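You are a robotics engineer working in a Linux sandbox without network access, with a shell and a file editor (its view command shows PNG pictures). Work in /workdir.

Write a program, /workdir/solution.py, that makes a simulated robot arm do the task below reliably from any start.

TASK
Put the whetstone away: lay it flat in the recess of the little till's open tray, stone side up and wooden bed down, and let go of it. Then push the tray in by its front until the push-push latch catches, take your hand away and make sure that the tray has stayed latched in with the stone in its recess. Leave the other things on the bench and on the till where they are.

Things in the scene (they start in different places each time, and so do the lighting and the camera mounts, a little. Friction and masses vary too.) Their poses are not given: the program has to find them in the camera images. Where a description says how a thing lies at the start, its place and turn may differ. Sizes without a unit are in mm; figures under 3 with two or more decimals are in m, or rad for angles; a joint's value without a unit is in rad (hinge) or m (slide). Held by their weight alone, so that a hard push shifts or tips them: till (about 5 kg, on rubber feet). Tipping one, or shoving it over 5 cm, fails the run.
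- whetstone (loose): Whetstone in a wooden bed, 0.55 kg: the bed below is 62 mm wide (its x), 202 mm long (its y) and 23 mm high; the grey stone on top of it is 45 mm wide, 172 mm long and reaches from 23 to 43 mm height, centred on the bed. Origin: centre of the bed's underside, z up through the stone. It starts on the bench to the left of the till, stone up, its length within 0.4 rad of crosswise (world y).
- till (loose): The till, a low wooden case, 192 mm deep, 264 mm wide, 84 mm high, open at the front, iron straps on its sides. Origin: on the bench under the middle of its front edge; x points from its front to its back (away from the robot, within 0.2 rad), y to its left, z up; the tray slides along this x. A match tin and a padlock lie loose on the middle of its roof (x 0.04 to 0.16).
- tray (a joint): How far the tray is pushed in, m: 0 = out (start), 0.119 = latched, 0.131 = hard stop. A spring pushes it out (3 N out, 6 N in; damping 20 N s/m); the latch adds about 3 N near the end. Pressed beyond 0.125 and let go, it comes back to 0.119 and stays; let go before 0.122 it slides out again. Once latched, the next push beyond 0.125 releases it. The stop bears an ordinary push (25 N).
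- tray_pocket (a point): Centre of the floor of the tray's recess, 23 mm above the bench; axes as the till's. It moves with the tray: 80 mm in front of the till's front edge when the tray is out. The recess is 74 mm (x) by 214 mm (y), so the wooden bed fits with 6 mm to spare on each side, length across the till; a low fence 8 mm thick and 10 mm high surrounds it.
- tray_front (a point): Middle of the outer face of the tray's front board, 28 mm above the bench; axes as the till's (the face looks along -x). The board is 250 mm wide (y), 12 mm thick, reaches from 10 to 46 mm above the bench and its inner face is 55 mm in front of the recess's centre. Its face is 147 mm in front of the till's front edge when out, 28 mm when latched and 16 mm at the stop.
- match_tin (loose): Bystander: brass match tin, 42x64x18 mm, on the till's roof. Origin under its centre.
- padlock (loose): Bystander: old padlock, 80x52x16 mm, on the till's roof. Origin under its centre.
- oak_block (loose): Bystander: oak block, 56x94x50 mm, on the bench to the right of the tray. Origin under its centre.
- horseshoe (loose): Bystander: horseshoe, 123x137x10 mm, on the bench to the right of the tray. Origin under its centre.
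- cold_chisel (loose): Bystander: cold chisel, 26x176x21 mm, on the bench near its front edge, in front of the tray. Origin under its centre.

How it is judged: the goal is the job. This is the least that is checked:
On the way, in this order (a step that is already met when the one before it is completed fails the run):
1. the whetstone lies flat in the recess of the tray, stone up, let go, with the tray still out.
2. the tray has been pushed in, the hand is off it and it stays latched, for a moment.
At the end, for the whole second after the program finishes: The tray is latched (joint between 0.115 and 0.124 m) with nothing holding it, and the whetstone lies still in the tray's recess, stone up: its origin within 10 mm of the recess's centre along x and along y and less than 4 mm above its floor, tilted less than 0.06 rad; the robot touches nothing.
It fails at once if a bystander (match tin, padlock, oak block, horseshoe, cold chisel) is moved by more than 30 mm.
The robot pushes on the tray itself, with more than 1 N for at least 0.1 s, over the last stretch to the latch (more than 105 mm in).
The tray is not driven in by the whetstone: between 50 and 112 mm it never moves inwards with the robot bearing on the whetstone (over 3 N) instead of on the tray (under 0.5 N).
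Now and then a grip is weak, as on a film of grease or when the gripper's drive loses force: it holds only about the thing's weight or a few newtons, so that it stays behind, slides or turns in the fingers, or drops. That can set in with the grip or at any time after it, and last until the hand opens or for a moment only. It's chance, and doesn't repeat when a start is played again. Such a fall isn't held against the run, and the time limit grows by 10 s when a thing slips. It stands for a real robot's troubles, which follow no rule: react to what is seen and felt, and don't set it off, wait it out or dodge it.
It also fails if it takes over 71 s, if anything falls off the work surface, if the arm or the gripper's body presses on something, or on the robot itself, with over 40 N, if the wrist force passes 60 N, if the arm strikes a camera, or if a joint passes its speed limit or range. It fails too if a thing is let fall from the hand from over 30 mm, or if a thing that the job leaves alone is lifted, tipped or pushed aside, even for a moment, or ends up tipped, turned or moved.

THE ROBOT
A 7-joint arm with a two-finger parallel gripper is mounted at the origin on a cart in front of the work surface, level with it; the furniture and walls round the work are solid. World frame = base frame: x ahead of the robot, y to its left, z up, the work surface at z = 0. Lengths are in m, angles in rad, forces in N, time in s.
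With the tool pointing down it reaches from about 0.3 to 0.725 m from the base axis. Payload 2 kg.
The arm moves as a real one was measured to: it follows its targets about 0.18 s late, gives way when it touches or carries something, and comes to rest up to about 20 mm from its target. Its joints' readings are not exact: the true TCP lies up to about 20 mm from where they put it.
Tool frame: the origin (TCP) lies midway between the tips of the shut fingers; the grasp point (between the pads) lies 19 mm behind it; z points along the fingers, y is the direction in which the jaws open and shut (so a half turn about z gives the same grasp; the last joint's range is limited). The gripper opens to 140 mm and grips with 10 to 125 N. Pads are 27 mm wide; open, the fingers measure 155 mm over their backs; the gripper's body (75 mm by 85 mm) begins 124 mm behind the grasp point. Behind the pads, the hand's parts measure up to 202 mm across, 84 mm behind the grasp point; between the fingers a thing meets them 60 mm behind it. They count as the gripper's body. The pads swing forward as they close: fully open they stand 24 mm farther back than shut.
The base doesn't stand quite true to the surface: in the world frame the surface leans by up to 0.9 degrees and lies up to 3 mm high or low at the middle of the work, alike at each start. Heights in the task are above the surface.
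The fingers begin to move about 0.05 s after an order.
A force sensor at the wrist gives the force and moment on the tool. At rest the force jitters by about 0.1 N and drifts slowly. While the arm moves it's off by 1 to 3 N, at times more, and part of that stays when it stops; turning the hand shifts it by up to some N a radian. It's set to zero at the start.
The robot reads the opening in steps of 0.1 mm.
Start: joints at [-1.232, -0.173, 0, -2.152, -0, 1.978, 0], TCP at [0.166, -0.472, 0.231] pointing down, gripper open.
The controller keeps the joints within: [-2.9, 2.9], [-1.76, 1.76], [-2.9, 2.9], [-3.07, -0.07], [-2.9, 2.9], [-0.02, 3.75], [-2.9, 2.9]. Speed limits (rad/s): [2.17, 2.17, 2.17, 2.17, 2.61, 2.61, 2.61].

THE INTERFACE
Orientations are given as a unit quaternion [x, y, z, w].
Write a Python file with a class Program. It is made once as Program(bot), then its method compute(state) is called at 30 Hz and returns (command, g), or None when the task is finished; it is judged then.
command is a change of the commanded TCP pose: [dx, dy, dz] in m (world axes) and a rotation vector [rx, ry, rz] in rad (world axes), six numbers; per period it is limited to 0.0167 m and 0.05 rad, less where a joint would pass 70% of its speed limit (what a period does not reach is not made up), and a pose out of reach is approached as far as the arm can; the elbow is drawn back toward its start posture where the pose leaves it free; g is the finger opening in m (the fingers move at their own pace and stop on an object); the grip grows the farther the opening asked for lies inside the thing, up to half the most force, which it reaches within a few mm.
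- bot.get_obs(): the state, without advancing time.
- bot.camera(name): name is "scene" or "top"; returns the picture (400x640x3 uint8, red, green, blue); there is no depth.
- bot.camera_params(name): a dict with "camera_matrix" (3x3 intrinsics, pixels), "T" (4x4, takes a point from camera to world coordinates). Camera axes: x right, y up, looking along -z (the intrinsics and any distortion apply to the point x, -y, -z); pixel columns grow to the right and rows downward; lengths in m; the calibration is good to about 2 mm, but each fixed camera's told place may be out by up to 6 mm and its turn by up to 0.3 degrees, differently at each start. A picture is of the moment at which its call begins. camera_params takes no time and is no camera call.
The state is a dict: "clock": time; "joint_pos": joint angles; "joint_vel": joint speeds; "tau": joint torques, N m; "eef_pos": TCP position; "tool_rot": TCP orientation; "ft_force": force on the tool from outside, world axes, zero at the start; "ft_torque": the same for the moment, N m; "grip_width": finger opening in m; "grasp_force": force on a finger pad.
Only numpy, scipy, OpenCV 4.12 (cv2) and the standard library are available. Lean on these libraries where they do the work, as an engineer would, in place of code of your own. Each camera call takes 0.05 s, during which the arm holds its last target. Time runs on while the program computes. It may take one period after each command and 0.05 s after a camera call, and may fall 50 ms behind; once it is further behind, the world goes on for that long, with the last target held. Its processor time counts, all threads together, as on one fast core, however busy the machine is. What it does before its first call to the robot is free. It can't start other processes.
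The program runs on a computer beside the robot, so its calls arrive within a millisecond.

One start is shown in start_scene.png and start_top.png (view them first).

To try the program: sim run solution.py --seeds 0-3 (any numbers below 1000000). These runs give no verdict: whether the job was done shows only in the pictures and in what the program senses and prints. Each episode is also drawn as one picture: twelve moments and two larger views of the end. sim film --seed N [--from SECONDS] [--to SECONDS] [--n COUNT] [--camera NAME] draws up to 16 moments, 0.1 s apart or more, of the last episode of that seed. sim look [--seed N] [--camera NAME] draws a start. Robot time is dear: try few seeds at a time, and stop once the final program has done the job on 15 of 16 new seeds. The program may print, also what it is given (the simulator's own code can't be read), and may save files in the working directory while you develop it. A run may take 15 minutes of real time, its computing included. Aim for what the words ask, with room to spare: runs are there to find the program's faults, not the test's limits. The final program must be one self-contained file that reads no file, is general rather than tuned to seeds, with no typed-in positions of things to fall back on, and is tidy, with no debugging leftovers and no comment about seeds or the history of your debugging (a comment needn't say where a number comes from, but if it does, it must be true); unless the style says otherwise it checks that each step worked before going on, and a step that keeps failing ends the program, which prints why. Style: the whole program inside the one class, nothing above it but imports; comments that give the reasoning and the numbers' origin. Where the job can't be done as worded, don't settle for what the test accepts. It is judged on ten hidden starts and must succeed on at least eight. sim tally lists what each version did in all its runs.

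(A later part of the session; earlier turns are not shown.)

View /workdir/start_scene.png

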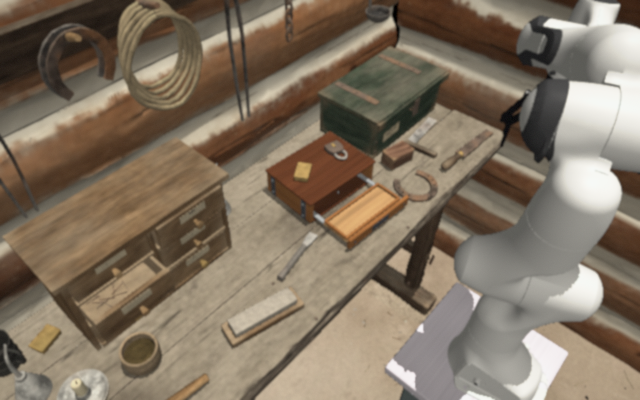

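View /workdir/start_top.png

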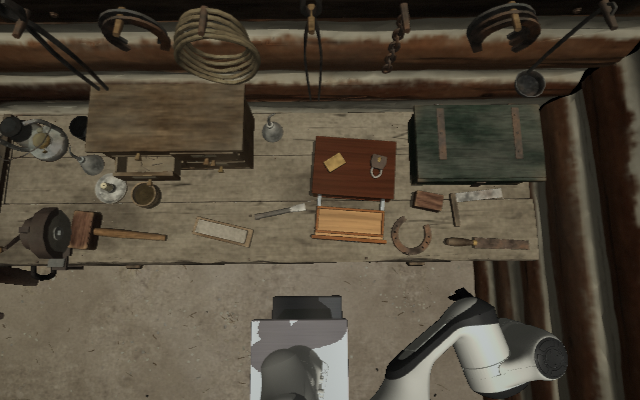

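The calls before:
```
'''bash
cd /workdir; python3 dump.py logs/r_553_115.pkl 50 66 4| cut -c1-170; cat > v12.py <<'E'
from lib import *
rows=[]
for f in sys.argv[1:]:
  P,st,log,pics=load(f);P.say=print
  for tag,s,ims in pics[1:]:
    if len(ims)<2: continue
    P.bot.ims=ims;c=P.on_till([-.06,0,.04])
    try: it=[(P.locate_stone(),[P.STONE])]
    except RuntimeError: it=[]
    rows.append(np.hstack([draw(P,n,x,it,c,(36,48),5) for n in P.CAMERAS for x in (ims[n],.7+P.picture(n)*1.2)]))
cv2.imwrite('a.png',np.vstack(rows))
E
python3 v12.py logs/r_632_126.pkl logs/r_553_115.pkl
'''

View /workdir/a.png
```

```text
50.02 pus.mov [ 362.0 -272.7  187.2] err [  27.8   32.0   -4.5] c-p [  27.0   35.9   -2.0] r [  -7.4  -22.5  253.9] F [   0.3    0.4    0.5] M [  -0.3   -0.7   -0.0] 25.0
50.15 pus.mov [ 378.0 -253.7  185.3] err [  27.0   33.2   -5.5] c-p [  26.1   36.5   -3.3] r [  -4.9  -13.3  256.3] F [   1.3    0.3    0.0] M [  -0.4   -0.6    0.0] 25.0
50.28 pus.mov [ 392.4 -233.8  183.3] err [  27.3   32.9   -6.4] c-p [  27.0   35.5   -5.0] r [  -4.5   -5.5  252.1] F [   0.1    0.3    0.1] M [  -0.5   -0.4    0.0] 25.0
50.42 pus.mov [ 405.7 -213.2  182.2] err [  27.9   30.7   -7.9] c-p [  29.2   32.3   -8.3] r [  -4.6    0.3  241.0] F [   0.3   -0.3    1.1] M [  -0.3    0.0   -0.0] 25.0
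50.55 pus.mov [ 418.9 -193.5  179.7] err [  27.3   27.7   -7.9] c-p [  30.7   28.1   -9.8] r [  -4.0    4.6  222.6] F [   0.8    0.2    0.9] M [  -0.3   -0.2    0.1] 25.0
50.68 pus.mov [ 430.7 -175.3  174.0] err [  26.3   23.9   -4.2] c-p [  32.7   23.2   -5.5] r [  -3.5    4.2  197.2] F [   1.1    1.0   -0.7] M [  -0.2    0.0    0.1] 25.0
50.82 pus.mov [ 442.5 -160.2  169.3] err [  23.3   20.5   -1.2] c-p [  32.4   19.2   -1.1] r [  -3.2    0.1  165.2] F [   0.2    1.0   -0.1] M [  -0.3   -0.1    0.1] 25.0
50.95 pus.mov [ 455.2 -148.3  167.5] err [  16.8   16.8   -0.7] c-p [  27.1   16.1    0.2] r [  -2.7   -2.2  126.5] F [   1.3    0.5    0.7] M [  -0.5   -0.6    0.1] 25.0
51.08 pus.mov [ 466.3 -138.8  166.9] err [   9.1   11.8   -0.7] c-p [  19.2   12.0    0.3] r [  -2.1   -2.3   80.7] F [   1.0    1.1   -0.1] M [  -0.4   -0.9    0.1] 25.0
51.22 pus.mov [ 473.0 -131.8  165.9] err [   2.8    5.3   -1.6] c-p [  12.6    6.4   -0.4] r [  -1.8   -3.2   32.0] F [   0.9    1.3   -0.7] M [  -0.3   -1.0    0.1] 25.0
51.35 pus.mov [ 475.6 -128.3  165.0] err [   0.6    1.8  -12.7] c-p [  10.4    3.5  -11.0] r [  -1.6   -4.1    6.8] F [   0.4    0.8    0.3] M [  -0.3   -0.7    0.1] 25.0
51.48 pus.mov [ 477.9 -128.3  162.7] err [  -1.2    1.7  -29.1] c-p [   7.4    4.2  -27.6] r [  -0.8   -1.0   -1.8] F [   0.1    0.5    1.2] M [  -0.8   -0.2    0.1] 25.0
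51.62 pus.mov [ 481.1 -129.2  152.8] err [  -3.8    2.5  -38.6] c-p [   2.1    6.2  -40.3] r [   0.6    4.0   -3.3] F [   0.1    0.5    1.8] M [  -0.8   -0.6    0.1] 25.0
51.75 pus.mov [ 481.0 -129.0  132.5] err [  -3.2    2.3  -32.5] c-p [   1.1    6.9  -35.7] r [   0.5    3.3   -3.5] F [   0.6    1.2    1.1] M [  -0.9   -0.6    0.1] 25.0
51.88 pus.set [ 478.5 -128.0  109.3] err [  -0.7    1.2  -13.2] c-p [   3.9    6.1  -15.1] r [  -1.2   -3.1   -4.2] F [   0.1    0.6    0.2] M [  -0.8   -0.3    0.2] 25.0
52.02 pus.set [ 476.8 -127.1   94.2] err [   1.0    0.3    1.9] c-p [   6.6    5.1    2.3] r [  -2.8   -9.5   -5.0] F [  -0.5   -0.3   -0.8] M [  -0.8   -0.3    0.1] 25.0
52.15 pus.set [ 477.5 -127.2   91.5] err [   0.3    0.4    4.5] c-p [   5.9    5.4    7.1] r [  -2.6   -8.9   -5.2] F [   0.5    0.4    0.4] M [  -0.9   -1.1    0.1] 25.0
52.28 pus.set [ 479.0 -127.6   92.3] err [  -1.1    0.8    3.8] c-p [   3.6    6.1    7.7] r [  -1.6   -4.5   -5.2] F [   0.1    0.3    0.2] M [  -0.8   -0.7    0.0] 25.0
52.42 pus.fee [ 479.6 -127.6   93.4] err [  -1.8    0.8    1.9] c-p [   2.1    6.5    6.5] r [  -1.1   -2.1   -5.2] F [   0.1    0.6    0.1] M [  -0.7   -0.4    0.0] 25.0
52.55 pus.fee [ 480.3 -127.7   95.0] err [  -2.7    0.9   -2.6] c-p [  -0.0    7.0    2.1] r [  -0.4    0.9   -5.3] F [   0.5    0.4    0.5] M [  -0.8   -0.5    0.1] 25.0
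52.68 pus.fee [ 480.3 -127.5   95.1] err [  -2.9    0.8   -5.7] c-p [  -1.2    7.2   -0.9] r [  -0.5    1.2   -5.2] F [   0.1    0.3    0.5] M [  -0.8   -0.6    0.0] 25.0
52.82 pus.fee [ 478.7 -127.1   93.6] err [  -1.5    0.4   -7.0] c-p [   0.1    6.8   -2.3] r [  -1.2   -1.2   -5.2] F [   0.3    0.5    0.1] M [  -0.8   -0.3    0.1] 25.0
52.95 pus.fee [ 477.4 -126.7   91.2] err [  -0.4    0.1   -7.6] c-p [   1.6    6.4   -2.9] r [  -1.1   -0.8   -5.2] F [   0.3    0.5    0.1] M [  -0.7   -0.4    0.1] 25.0
53.08 pus.fee [ 476.4 -126.5   89.0] err [   0.3   -0.1   -8.3] c-p [   2.9    6.0   -3.6] r [  -0.7    0.7   -5.2] F [  -0.1    0.8    0.0] M [  -0.8   -0.4    0.1] 25.0
53.22 pus.fee [ 475.7 -126.3   87.2] err [   0.9   -0.3   -9.4] c-p [   4.2    5.7   -4.8] r [  -0.3    2.0   -5.2] F [   0.3    0.6    0.1] M [  -0.7   -0.4    0.1] 25.0
53.35 pus.fee [ 475.2 -126.2   85.8] err [   1.2   -0.4  -10.9] c-p [   5.4    5.3   -6.3] r [  -0.1    3.1   -5.2] F [   0.3    0.6    0.5] M [  -0.7   -0.2    0.1] 25.0
53.48 pus.fee [ 475.1 -126.2   84.0] err [   1.1   -0.3  -12.0] c-p [   6.0    5.2   -7.5] r [   0.0    3.3   -5.2] F [  -0.1    0.7    0.5] M [  -0.6   -0.3    0.1] 25.0
53.62 pus.fee [ 475.5 -126.3   81.3] err [   0.5   -0.2  -12.3] c-p [   5.9    5.2   -7.8] r [  -0.1    2.6   -5.1] F [   0.1    0.2   -0.0] M [  -0.7   -0.3    0.1] 25.0
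53.75 pus.fee [ 475.8 -126.3   77.9] err [  -0.0   -0.1  -11.9] c-p [   5.5    5.3   -7.4] r [  -0.5    1.4   -4.8] F [  -0.3    0.8    0.2] M [  -0.7   -0.3    0.0] 25.0
53.88 pus.fee [ 476.2 -126.5   74.7] err [  -0.6    0.1  -11.6] c-p [   4.9    5.4   -7.1] r [  -0.7    0.5   -3.3] F [   0.1    0.0    0.0] M [  -0.8   -0.4    0.0] 25.0
54.02 pus.fee [ 476.5 -126.5   72.0] err [  -1.1    0.2  -11.8] c-p [   4.1    5.6   -7.3] r [  -0.7    0.3   -1.7] F [  -2.4    0.6    8.7] M [  -0.7    9.1   -0.2] 25.0
54.15 pus.mov [ 476.5 -126.5   72.0] err [  -0.7    0.1    3.5] c-p [   4.1    5.5    8.0] r [  -0.7    0.5    0.2] F [  -2.6    0.8    6.5] M [   0.2    8.8   -0.1] 25.0
54.28 pus.mov [ 476.9 -126.6   72.6] err [  -0.4    0.0   23.2] c-p [   3.7    5.6   27.7] r [  -0.4    1.6    0.4] F [  -0.1    0.7   -0.3] M [  -0.6    0.1    0.1] 25.0
54.42 pus.mov [ 480.5 -127.4   78.7] err [ -18.0   -0.6   17.7] c-p [ -16.3    5.4   26.5] r [   2.3   11.8    0.0] F [   1.2   -0.3   -0.1] M [  -0.8   -0.3    0.1] 22.6
54.55 pus.mov [ 480.1 -127.3   89.8] err [ -63.0   -5.4    4.7] c-p [ -62.9    1.0   18.2] r [   3.2   15.2    0.0] F [   1.3    0.2    0.2] M [  -0.6   -1.8    0.0] 0.1 
54.68 pus.mov [ 461.9 -127.3   97.6] err [ -90.2  -10.0   -5.0] c-p [ -94.5   -4.9    5.5] r [  -0.8    3.1   10.2] F [   1.6    1.9    0.3] M [   0.1   -3.1    0.0] 0.0 
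54.82 pus.mov [ 422.2 -132.8   98.8] err [ -64.6   -6.0   -7.1] c-p [ -78.4   -1.3    0.5] r [  -7.6   -6.8   23.9] F [   1.4    0.8    1.0] M [  -0.5   -1.7   -0.1] 0.0 
54.95 pus.mov [ 376.0 -139.4   96.9] err [ -18.4    0.7  -13.4] c-p [ -36.0    6.6   -7.6] r [ -12.3  -11.3   23.2] F [  -1.5   -1.7   -0.1] M [  -2.5    2.0    0.3] 0.0 
55.08 pus.mov [ 348.0 -136.2   94.6] err [   9.6   -2.5  -26.0] c-p [   1.1    1.7  -21.6] r [ -13.9   -8.3   16.3] F [  -2.9    0.4    1.1] M [  -1.3    2.5    0.2] 0.0 
55.22 pus.mov [ 342.6 -132.8   87.5] err [  15.0   -5.9  -34.9] c-p [  14.5   -5.2  -34.3] r [  -5.8    7.9    9.1] F [  -0.9    0.8    0.7] M [  -0.2    1.6    0.2] 0.0 
55.35 pus.mov [ 347.8 -133.6   74.8] err [   9.8   -5.1  -34.4] c-p [  12.1   -6.2  -38.7] r [   2.7   21.1    3.9] F [   0.3    0.8    1.3] M [  -0.4    0.4    0.2] 0.0 
55.48 pus.set [ 351.1 -135.1   55.8] err [   6.6   -3.6  -18.8] c-p [  10.4   -5.8  -25.3] r [   3.5   15.2    2.8] F [   0.6    0.6   -0.2] M [  -0.7   -0.3    0.1] 0.0 
55.62 pus.set [ 350.4 -135.7   37.5] err [   7.3   -3.0   -0.5] c-p [  14.2   -6.3   -4.5] r [  -0.8   -3.5    2.5] F [  -0.0    0.7   -0.4] M [  -0.6   -0.1    0.1] 0.0 
55.75 pus.set [ 352.3 -137.0   29.8] err [   5.3   -1.7    7.2] c-p [  14.0   -5.3    7.8] r [  -3.2  -15.1    1.0] F [  -0.4    0.2   -0.9] M [  -0.9   -0.6    0.1] 0.0 
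55.88 pus.set [ 357.3 -138.9   31.3] err [   0.4    0.2    5.7] c-p [   8.0   -2.8    8.4] r [  -1.0  -10.9   -0.4] F [  -0.0    0.8    0.2] M [  -0.7   -0.7    0.1] 0.0 
56.02 pus.set [ 360.6 -140.0   33.5] err [  -3.0    1.3    3.5] c-p [   2.5   -0.9    7.0] r [   1.3   -5.4   -1.3] F [   0.6    0.4    0.5] M [  -0.8   -1.0    0.0] 0.0 
56.15 pus.set [ 361.5 -140.2   34.5] err [  -3.8    1.5    2.5] c-p [  -0.1   -0.1    6.7] r [   2.2   -2.9   -1.8] F [  -0.0    0.7   -0.1] M [  -0.5   -0.2    0.1] 0.0 
56.28 pus.set [ 362.3 -140.5   35.7] err [  -4.7    1.8    1.3] c-p [  -3.0    1.0    5.7] r [   3.1    0.0   -2.1] F [   0.3    0.4   -0.2] M [  -0.6   -0.3    0.1] 0.0 
56.42 pus.set [ 363.0 -140.7   36.8] err [  -5.4    2.0    0.2] c-p [  -6.1    2.1    4.5] r [   4.0    2.7   -2.2] F [   0.4    0.3    0.2] M [  -0.6   -0.4    0.1] 0.0 
56.55 pus.set [ 362.4 -140.4   37.0] err [  -4.7    1.7   -0.0] c-p [  -7.2    2.3    4.1] r [   4.0    3.2   -2.2] F [   0.3    0.2   -0.1] M [  -0.6   -0.4    0.1] 0.0 
56.68 pus.set [ 360.6 -139.8   36.7] err [  -3.0    1.0    0.3] c-p [  -6.2    2.0    4.7] r [   3.5    2.3   -2.2] F [   0.2    0.4   -0.4] M [  -0.6   -0.3    0.1] 0.0 
56.82 pus.pus [ 359.2 -139.5   36.6] err [   0.4    1.1    0.4] c-p [  -3.0    2.3    5.0] r [   3.2    2.0   -1.9] F [   0.2    0.4   -0.0] M [  -0.5   -0.2    0.1] 0.0 
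56.95 pus.pus [ 358.8 -139.6   36.9] err [   8.7    2.1    0.1] c-p [   5.2    3.7    4.7] r [   3.5    2.6   -1.7] F [   0.3    0.3    0.6] M [  -1.1   -0.7   -0.0] 0.0 
57.08 pus.pus [ 359.4 -138.5   37.0] err [  16.1    1.9    0.0] c-p [  12.6    3.3    4.6] r [   4.4    2.6   -5.8] F [  -0.2    0.4   -0.1] M [  -0.6    0.1    0.1] 0.0 
57.22 pus.pus [ 363.1 -136.9   38.7] err [  20.3    1.3   -1.7] c-p [  17.0    1.9    1.8] r [   5.8    7.0  -10.3] F [  -0.1    1.4   -0.7] M [  -0.4    0.2    0.2] 0.0 
57.35 pus.pus [ 370.3 -136.7   41.6] err [  21.1    2.0   -4.5] c-p [  17.8    2.5   -3.6] r [   6.9   14.8  -11.8] F [   0.3    1.2    0.0] M [  -0.4    0.1    0.1] 0.0 
57.48 pus.pus [ 378.4 -137.2   42.1] err [  21.0    3.5   -5.1] c-p [  17.5    4.7   -6.4] r [   6.5   17.4  -12.8] F [  -0.6    0.6    0.9] M [  -0.6    0.1    0.1] 0.0 
57.62 pus.pus [ 386.4 -137.3   39.9] err [  20.9    4.5   -2.9] c-p [  17.3    6.9   -4.8] r [   4.5   13.7  -13.7] F [  -0.3    0.6    0.2] M [  -0.7   -0.1    0.1] 0.0 
57.75 pus.pus [ 394.2 -136.6   37.0] err [  21.0    4.8    0.1] c-p [  17.3    8.1   -1.1] r [   2.6    6.3   -9.9] F [   0.3    1.1   -0.4] M [  -0.7   -0.2    0.1] 0.0 
57.88 pus.pus [ 402.4 -135.4   35.3] err [  20.8    4.6    1.7] c-p [  17.0    8.7    1.7] r [   1.4    1.0   -5.8] F [   0.1    0.6   -0.1] M [  -0.7   -0.4    0.1] 0.0 
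58.02 pus.pus [ 405.6 -134.8   35.3] err [  25.6    5.0    1.7] c-p [  21.7    9.8    2.4] r [  -2.1  -10.7   -1.4] F [  -3.8   -0.4    0.8] M [  -5.4   11.3    0.2] 0.0 
58.15 pus.pus [ 409.7 -134.4   35.4] err [  29.4    5.5    1.6] c-p [  25.4   11.0    3.0] r [  -2.7  -13.2    0.3] F [  -4.1   -1.4    0.8] M [  -6.2   12.2    0.2] 0.0 
58.28 pus.pus [ 415.2 -133.7   35.5] err [  31.8    5.7    1.5] c-p [  27.8   12.0    3.4] r [  -1.8  -11.2    1.2] F [  -4.0   -1.0   -0.2] M [  -8.9   12.9    0.3] 0.0 
58.42 pus.pus [ 421.4 -132.9   35.6] err [  33.5    6.0    1.4] c-p [  29.4   13.0    3.8] r [  -0.9   -8.7    1.5] F [  -3.7   -2.3   -0.0] M [ -10.4   13.7    0.2] 0.0 
58.55 pus.pus [ 428.5 -132.1   35.8] err [  34.4    6.1    1.3] c-p [  30.2   13.9    4.2] r [   0.1   -5.9    1.4] F [  -4.1   -2.7    0.1] M [ -11.4   14.5    0.2] 0.0 
58.68 pus.pus [ 436.1 -131.3   35.9] err [  34.8    6.2    1.2] c-p [  30.4   14.8    4.5] r [   1.0   -2.7    1.3] F [  -4.4   -3.8    0.0] M [ -12.4   15.0    0.1] 0.0 
58.82 pus.pus [ 443.6 -130.4   36.0] err [  35.2    6.3    1.0] c-p [  30.8   15.7    4.7] r [   1.2   -1.2    1.4] F [  -4.3   -3.1   -1.0] M [ -13.9   15.4    0.0] 0.0 
58.95 pus.pus [ 450.9 -129.6   36.1] err [  35.8    6.4    0.9] c-p [  31.3   16.7    4.9] r [   0.9   -1.7    1.6] F [  -4.8   -3.4   -0.3] M [ -15.1   15.9    0.1] 0.0 
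59.08 pus.pus [ 458.3 -128.7   36.3] err [  36.3    6.5    0.7] c-p [  31.7   17.6    5.0] r [   0.5   -2.0    1.8] F [  -5.1   -4.6   -0.8] M [ -16.5   16.4    0.1] 0.0 
59.22 pus.pus [ 465.8 -127.8   36.4] err [  36.7    6.6    0.6] c-p [  32.0   18.6    5.1] r [   0.3   -1.7    1.9] F [  -5.0   -4.5   -0.5] M [ -17.9   16.9    0.0] 0.0 
59.35 pus.pus [ 473.3 -127.0   36.6] err [  37.2    6.7    0.5] c-p [  32.4   19.5    5.1] r [   0.1   -1.4    2.2] F [  -5.4   -5.3    0.0] M [ -19.5   17.3    0.0] 0.0 
59.48 pus.pus [ 480.8 -126.1   36.7] err [  37.7    6.8    0.3] c-p [  32.7   20.5    5.1] r [  -0.2   -1.2    2.4] F [  -5.0   -5.2   -0.6] M [ -21.1   17.8    0.0] 0.0 
59.62 pus.pus [ 488.3 -125.2   36.8] err [  37.2    6.8    0.2] c-p [  32.1   21.4    5.0] r [  -0.5   -1.2    2.6] F [  -5.6   -6.0    0.2] M [ -23.2   19.3    0.0] 0.0 
59.75 pus.pus [ 494.8 -124.5   36.9] err [  34.6    6.5    0.1] c-p [  29.5   22.1    4.9] r [  -1.2   -3.0    3.1] F [  -6.4   -6.5    0.2] M [ -24.7   21.4    0.1] 0.0 
59.88 pus.pus [ 499.9 -123.9   37.0] err [  33.5    6.4    0.0] c-p [  28.2   22.9    4.8] r [  -1.6   -3.9    3.0] F [  -6.3   -6.6    0.7] M [ -26.1   22.5    0.1] 0.0 
60.02 pus.pus [ 503.5 -123.5   37.1] err [  33.8    6.4   -0.1] c-p [  28.4   23.9    4.7] r [  -0.7   -3.6    2.3] F [  -7.1   -7.5    0.7] M [ -27.5   23.6    0.1] 0.0 
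60.15 pus.pus [ 506.5 -123.1   37.2] err [  34.8    6.6   -0.1] c-p [  29.3   25.0    4.6] r [   0.7   -3.6    1.7] F [  -7.8   -7.8    0.7] M [ -29.0   24.7    0.0] 0.0 
60.28 pus.pus [ 509.3 -122.8   37.2] err [  36.0    6.7   -0.2] c-p [  30.4   26.1    4.4] r [   1.5   -3.8    1.4] F [  -8.1   -8.5    1.2] M [ -30.3   25.9   -0.1] 0.0 
60.42 pus.pus [ 512.1 -122.5   37.3] err [  37.2    6.9   -0.2] c-p [  31.5   27.2    4.2] r [   1.8   -4.1    1.1] F [  -8.6   -8.8    1.0] M [ -31.6   27.3   -0.1] 0.0 
60.55 pus.pus [ 514.9 -122.2   37.3] err [  38.3    7.0   -0.3] c-p [  32.5   28.3    4.0] r [   2.0   -4.3    0.9] F [  -9.1   -9.2    1.5] M [ -32.9   28.7    0.0] 0.0 
60.68 pus.pus [ 517.7 -121.8   37.4] err [  39.5    7.2   -0.4] c-p [  33.5   29.4    3.8] r [   2.2   -4.4    0.7] F [  -9.2   -9.2    2.1] M [ -34.3   30.0    0.0] 0.0 
60.82 pus.pus [ 520.4 -121.5   37.4] err [  40.7    7.3   -0.4] c-p [  34.7   30.5    3.6] r [   2.4   -4.8    0.6] F [ -10.2  -10.3    2.4] M [ -35.8   32.6    0.1] 0.0 
60.95 pus.pus [ 523.3 -121.1   37.5] err [  41.8    7.4   -0.5] c-p [  35.6   31.5    3.3] r [   2.6   -4.6    0.3] F [  -7.5   -8.6    0.1] M [ -31.4   24.2   -0.0] 0.0 
61.08 pus.pus [ 530.0 -117.9   37.6] err [  39.1    4.7   -0.5] c-p [  33.0   28.2    3.0] r [   3.4   -0.5   -2.7] F [  -8.9   -9.0    2.7] M [ -35.1   28.8   -0.2] 0.0 
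61.22 pus.pus [ 533.3 -117.0   37.6] err [  39.8    4.3   -0.5] c-p [  33.7   27.5    2.8] r [   3.2   -1.0   -2.0] F [ -10.5   -9.2    3.2] M [ -33.6   33.9   -0.0] 0.0 
61.35 pus.pus [ 533.3 -117.1   37.6] err [  43.7    4.8   -0.6] c-p [  37.7   27.9    2.5] r [   1.6   -8.4   -1.5] F [ -11.4   -9.5    3.6] M [ -33.5   38.0    0.3] 0.0 
61.48 pus.pus [ 533.4 -117.1   37.7] err [  47.7    5.4   -0.7] c-p [  41.6   28.2    2.2] r [   0.5  -13.6   -1.2] F [ -13.2   -9.6    4.8] M [ -34.1   43.5    0.7] 0.0 
61.62 pus.pus [ 533.4 -117.1   37.7] err [  51.6    5.9   -0.7] c-p [  45.5   28.6    1.8] r [  -0.0  -15.8   -1.1] F [ -14.6   -9.6    6.0] M [ -33.8   48.1    0.9] 0.0 
61.75 pus.pus [ 533.5 -117.2   37.7] err [  55.5    6.4   -0.7] c-p [  49.4   29.0    1.6] r [  -0.1  -16.4   -1.0] F [ -15.9   -9.4    6.8] M [ -33.3   52.6    1.1] 0.0 
61.88 pus.wai [ 533.6 -117.2   37.7] err [  56.3    6.5   -0.7] c-p [  50.3   29.0    1.2] r [  -0.2  -16.8   -0.9] F [ -17.1   -9.3    7.6] M [ -33.1   57.0    1.2] 0.0 
62.02 pus.mov [ 533.6 -117.2   37.7] err [  56.2    6.5   -0.7] c-p [  50.2   28.9    1.0] r [  -0.3  -16.9   -0.8] F [ -17.6   -9.4    7.9] M [ -33.1   58.2    1.2] 0.0 
62.15 pus.mov [ 533.6 -117.2   37.7] err [  53.1    6.1   -0.7] c-p [  47.1   28.4    0.7] r [  -0.3  -16.9   -0.8] F [ -17.6   -9.1    7.9] M [ -32.5   58.1    1.2] 0.0 
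62.28 pus.mov [ 533.6 -117.2   37.7] err [  46.5    5.4   -0.7] c-p [  40.5   27.5    0.4] r [  -0.3  -16.9   -0.8] F [ -17.3   -8.6    8.0] M [ -30.9   57.4    1.2] 0.0 
62.42 pus.mov [ 533.4 -117.2   37.6] err [  37.0    4.2   -0.5] c-p [  31.0   26.3    0.4] r [  -0.3  -17.2   -0.7] F [ -15.4   -8.2   10.2] M [ -28.9   51.7    1.1] 0.0 
62.55 pus.mov [ 533.3 -117.2   37.4] err [  24.9    2.7   -0.4] c-p [  19.0   24.7    0.4] r [   1.2   -9.1   -0.2] F [ -13.0   -7.7   10.0] M [ -27.2   44.1    0.6] 0.0 
62.68 pus.mov [ 533.2 -117.0   37.2] err [  11.0    0.8   -0.2] c-p [   5.1   22.5    0.6] r [   2.6   12.1    4.8] F [  -8.3   -7.3    6.9] M [ -25.3   28.3   -0.1] 0.0 
62.82 pus.mov [ 531.3 -115.3   35.9] err [  -2.4   -2.8    1.1] c-p [  -8.1   17.6    2.6] r [   0.3   29.6   12.6] F [  -4.4   -4.4    3.0] M [ -15.9   16.2   -0.3] -0.0
62.95 pus.mov [ 522.3 -112.5   33.4] err [  -9.3   -7.5    3.6] c-p [ -14.6    9.3    7.1] r [  -4.1   23.7   12.3] F [  -3.5   -3.6    2.8] M [ -14.0   13.2   -0.1] -0.0
63.08 pus.mov [ 515.5 -108.9   32.9] err [ -18.4  -13.0    4.1] c-p [ -23.1   -1.4    9.5] r [  -9.8   24.0    6.4] F [   0.6    0.8    0.3] M [  -0.3   -0.5    0.1] -0.0
63.22 pus.mov [ 505.5 -108.5   33.7] err [ -23.9  -15.3    3.3] c-p [ -27.9   -9.2    9.9] r [ -10.6   19.8    0.9] F [   1.4    1.1   -0.5] M [  -0.3   -0.3    0.1] -0.0
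63.35 pus.mov [ 492.6 -112.7   35.5] err [ -25.4  -12.8    1.6] c-p [ -29.1  -10.0    8.4] r [  -9.9   15.4    1.4] F [  -0.4    0.8    0.4] M [  -0.6   -0.2    0.1] -0.0
63.48 pus.mov [ 478.3 -118.9   37.1] err [ -23.7   -8.1   -0.0] c-p [ -27.2   -6.3    6.3] r [ -10.1   10.9    4.1] F [   0.0   -0.0    0.2] M [  -1.2   -0.1    0.1] -0.0
63.62 pus.mov [ 463.7 -122.8   37.8] err [ -19.6   -5.5   -0.7] c-p [ -23.0   -4.2    5.1] r [ -11.6    5.3    6.1] F [  -0.7   -0.2    0.8] M [  -1.4    0.0    0.1] -0.0
63.75 pus.mov [ 451.3 -124.0   37.8] err [ -14.6   -5.2   -0.7] c-p [ -17.9   -5.3    4.8] r [ -10.5    2.3    5.1] F [   0.1    0.1    0.8] M [  -1.0   -0.2    0.1] -0.0
63.88 pus.mov [ 441.5 -124.8   37.6] err [  -8.8   -4.9   -0.5] c-p [ -11.9   -6.6    4.8] r [  -6.5    1.8    2.6] F [   0.2    0.7   -0.1] M [  -0.7    0.0    0.2] -0.0
64.02 pus.mov [ 434.4 -126.0   37.7] err [  -3.4   -3.9    0.8] c-p [  -6.1   -6.9    5.9] r [  -3.8    1.9    1.1] F [   0.4    1.1   -0.1] M [  -0.7    0.1    0.1] -0.0
64.15 pus.mov [ 430.8 -127.5   38.3] err [  -7.4   -3.3   10.5] c-p [  -9.5   -6.9   15.0] r [  -2.4    2.4    0.7] F [  -0.4    0.9   -0.0] M [  -0.7   -0.0    0.1] -0.0
64.28 pus.mov [ 429.8 -129.7   41.0] err [ -19.4   -2.7   25.1] c-p [ -21.5   -6.0   29.2] r [   0.1    7.1    0.1] F [   0.2    0.3   -0.1] M [  -0.5   -0.4    0.0] -0.0
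64.42 pus.mov [ 426.9 -132.9   49.2] err [ -32.1   -1.4   37.8] c-p [ -38.5   -3.4   44.3] r [   3.7   15.1   -0.6] F [   0.0    1.1   -0.3] M [  -0.7   -1.1    0.1] -0.0
64.55 pus.mov [ 413.7 -135.1   65.9] err [ -34.4   -1.0   41.9] c-p [ -44.0   -2.0   51.2] r [   1.1    4.4   -0.8] F [   0.5   -0.1   -1.8] M [  -0.7   -0.8    0.1] -0.0
64.68 pus.mov [ 396.5 -137.2   91.4] err [ -30.1   -0.5   33.8] c-p [ -41.6   -0.4   42.5] r [  -1.8   -2.8   -0.2] F [   1.5    1.0    0.5] M [  -0.9   -0.7    0.0] -0.0
64.82 pus.mov [ 379.6 -138.5  117.8] err [ -20.8   -0.1   17.8] c-p [ -33.4    0.6   22.9] r [  -1.2    3.1    0.5] F [  -0.5    1.1    3.2] M [  -1.1   -0.1    0.1] -0.0
64.95 wat.mov [ 365.0 -138.0  136.0] err [  -7.5   -1.3    1.2] c-p [ -19.9   -1.0    2.6] r [   1.5   13.6   -3.7] F [  -0.6    0.3    1.1] M [  -0.8    0.7    0.1] -0.0
65.08 wat.mov [ 356.6 -136.6  142.1] err [  -0.1   -6.8   -3.8] c-p [ -11.3   -7.9   -4.1] r [   4.4   21.4  -35.1] F [  -0.3    0.6    0.6] M [  -0.3    0.9    0.2] -0.0
65.22 wat.mov [ 352.8 -137.5  140.4] err [   1.5  -13.8    0.2] c-p [  -7.0  -16.0   -0.8] r [   3.7   18.3  -89.6] F [   0.4    1.1   -0.4] M [   0.1    0.2    0.2] -0.0
65.35 wat.mov [ 349.3 -143.1  138.0] err [   2.2  -19.3    5.8] c-p [  -3.2  -22.1    6.0] r [   2.0   12.2 -148.5] F [   0.5    0.9   -0.5] M [  -0.2    0.1    0.3] -0.0
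65.48 wat.mov [ 347.2 -152.9  138.0] err [   0.8  -23.1    9.6] c-p [  -1.9  -26.1   11.9] r [   1.3    9.1 -185.0] F [  -0.9    1.7   -1.1] M [  -0.3    0.1    0.2] -0.0
65.62 wat.mov [ 346.5 -165.8  142.5] err [  -2.7  -26.1    9.7] c-p [  -4.2  -28.7   12.6] r [   1.1    6.5 -210.0] F [   1.4    0.1    0.4] M [  -0.3   -0.2    0.1] -0.0
65.75 wat.mov [ 345.4 -180.8  148.7] err [  -6.1  -28.5    8.4] c-p [  -7.7  -30.4   10.7] r [   0.9    4.3 -230.7] F [   0.5    1.2    1.3] M [  -0.4   -0.4    0.2] -0.0
65.88 wat.mov [ 342.4 -197.5  154.1] err [  -8.0  -30.4    8.2] c-p [  -9.8  -31.7   10.0] r [   0.8    2.6 -246.7] F [   0.7    0.3   -0.4] M [  -0.3   -0.4    0.1] -0.0
DEV match 0.65
DEV located [-3.087  2.887  0.625] [0.02  0.138 0.045] 0.76
DEV match 0.67
DEV located [2.395 1.201 2.207] [0.028 0.05  0.013] 0.71
DEV match 0.67
DEV located [-1.19   1.57   0.116] [0.038 0.081 0.003] 0.84
DEV match 0.64
DEV located [-1.062 -1.081  0.233] [ 0.019  0.066 -0.016] 0.84
DEV match 0.25
```

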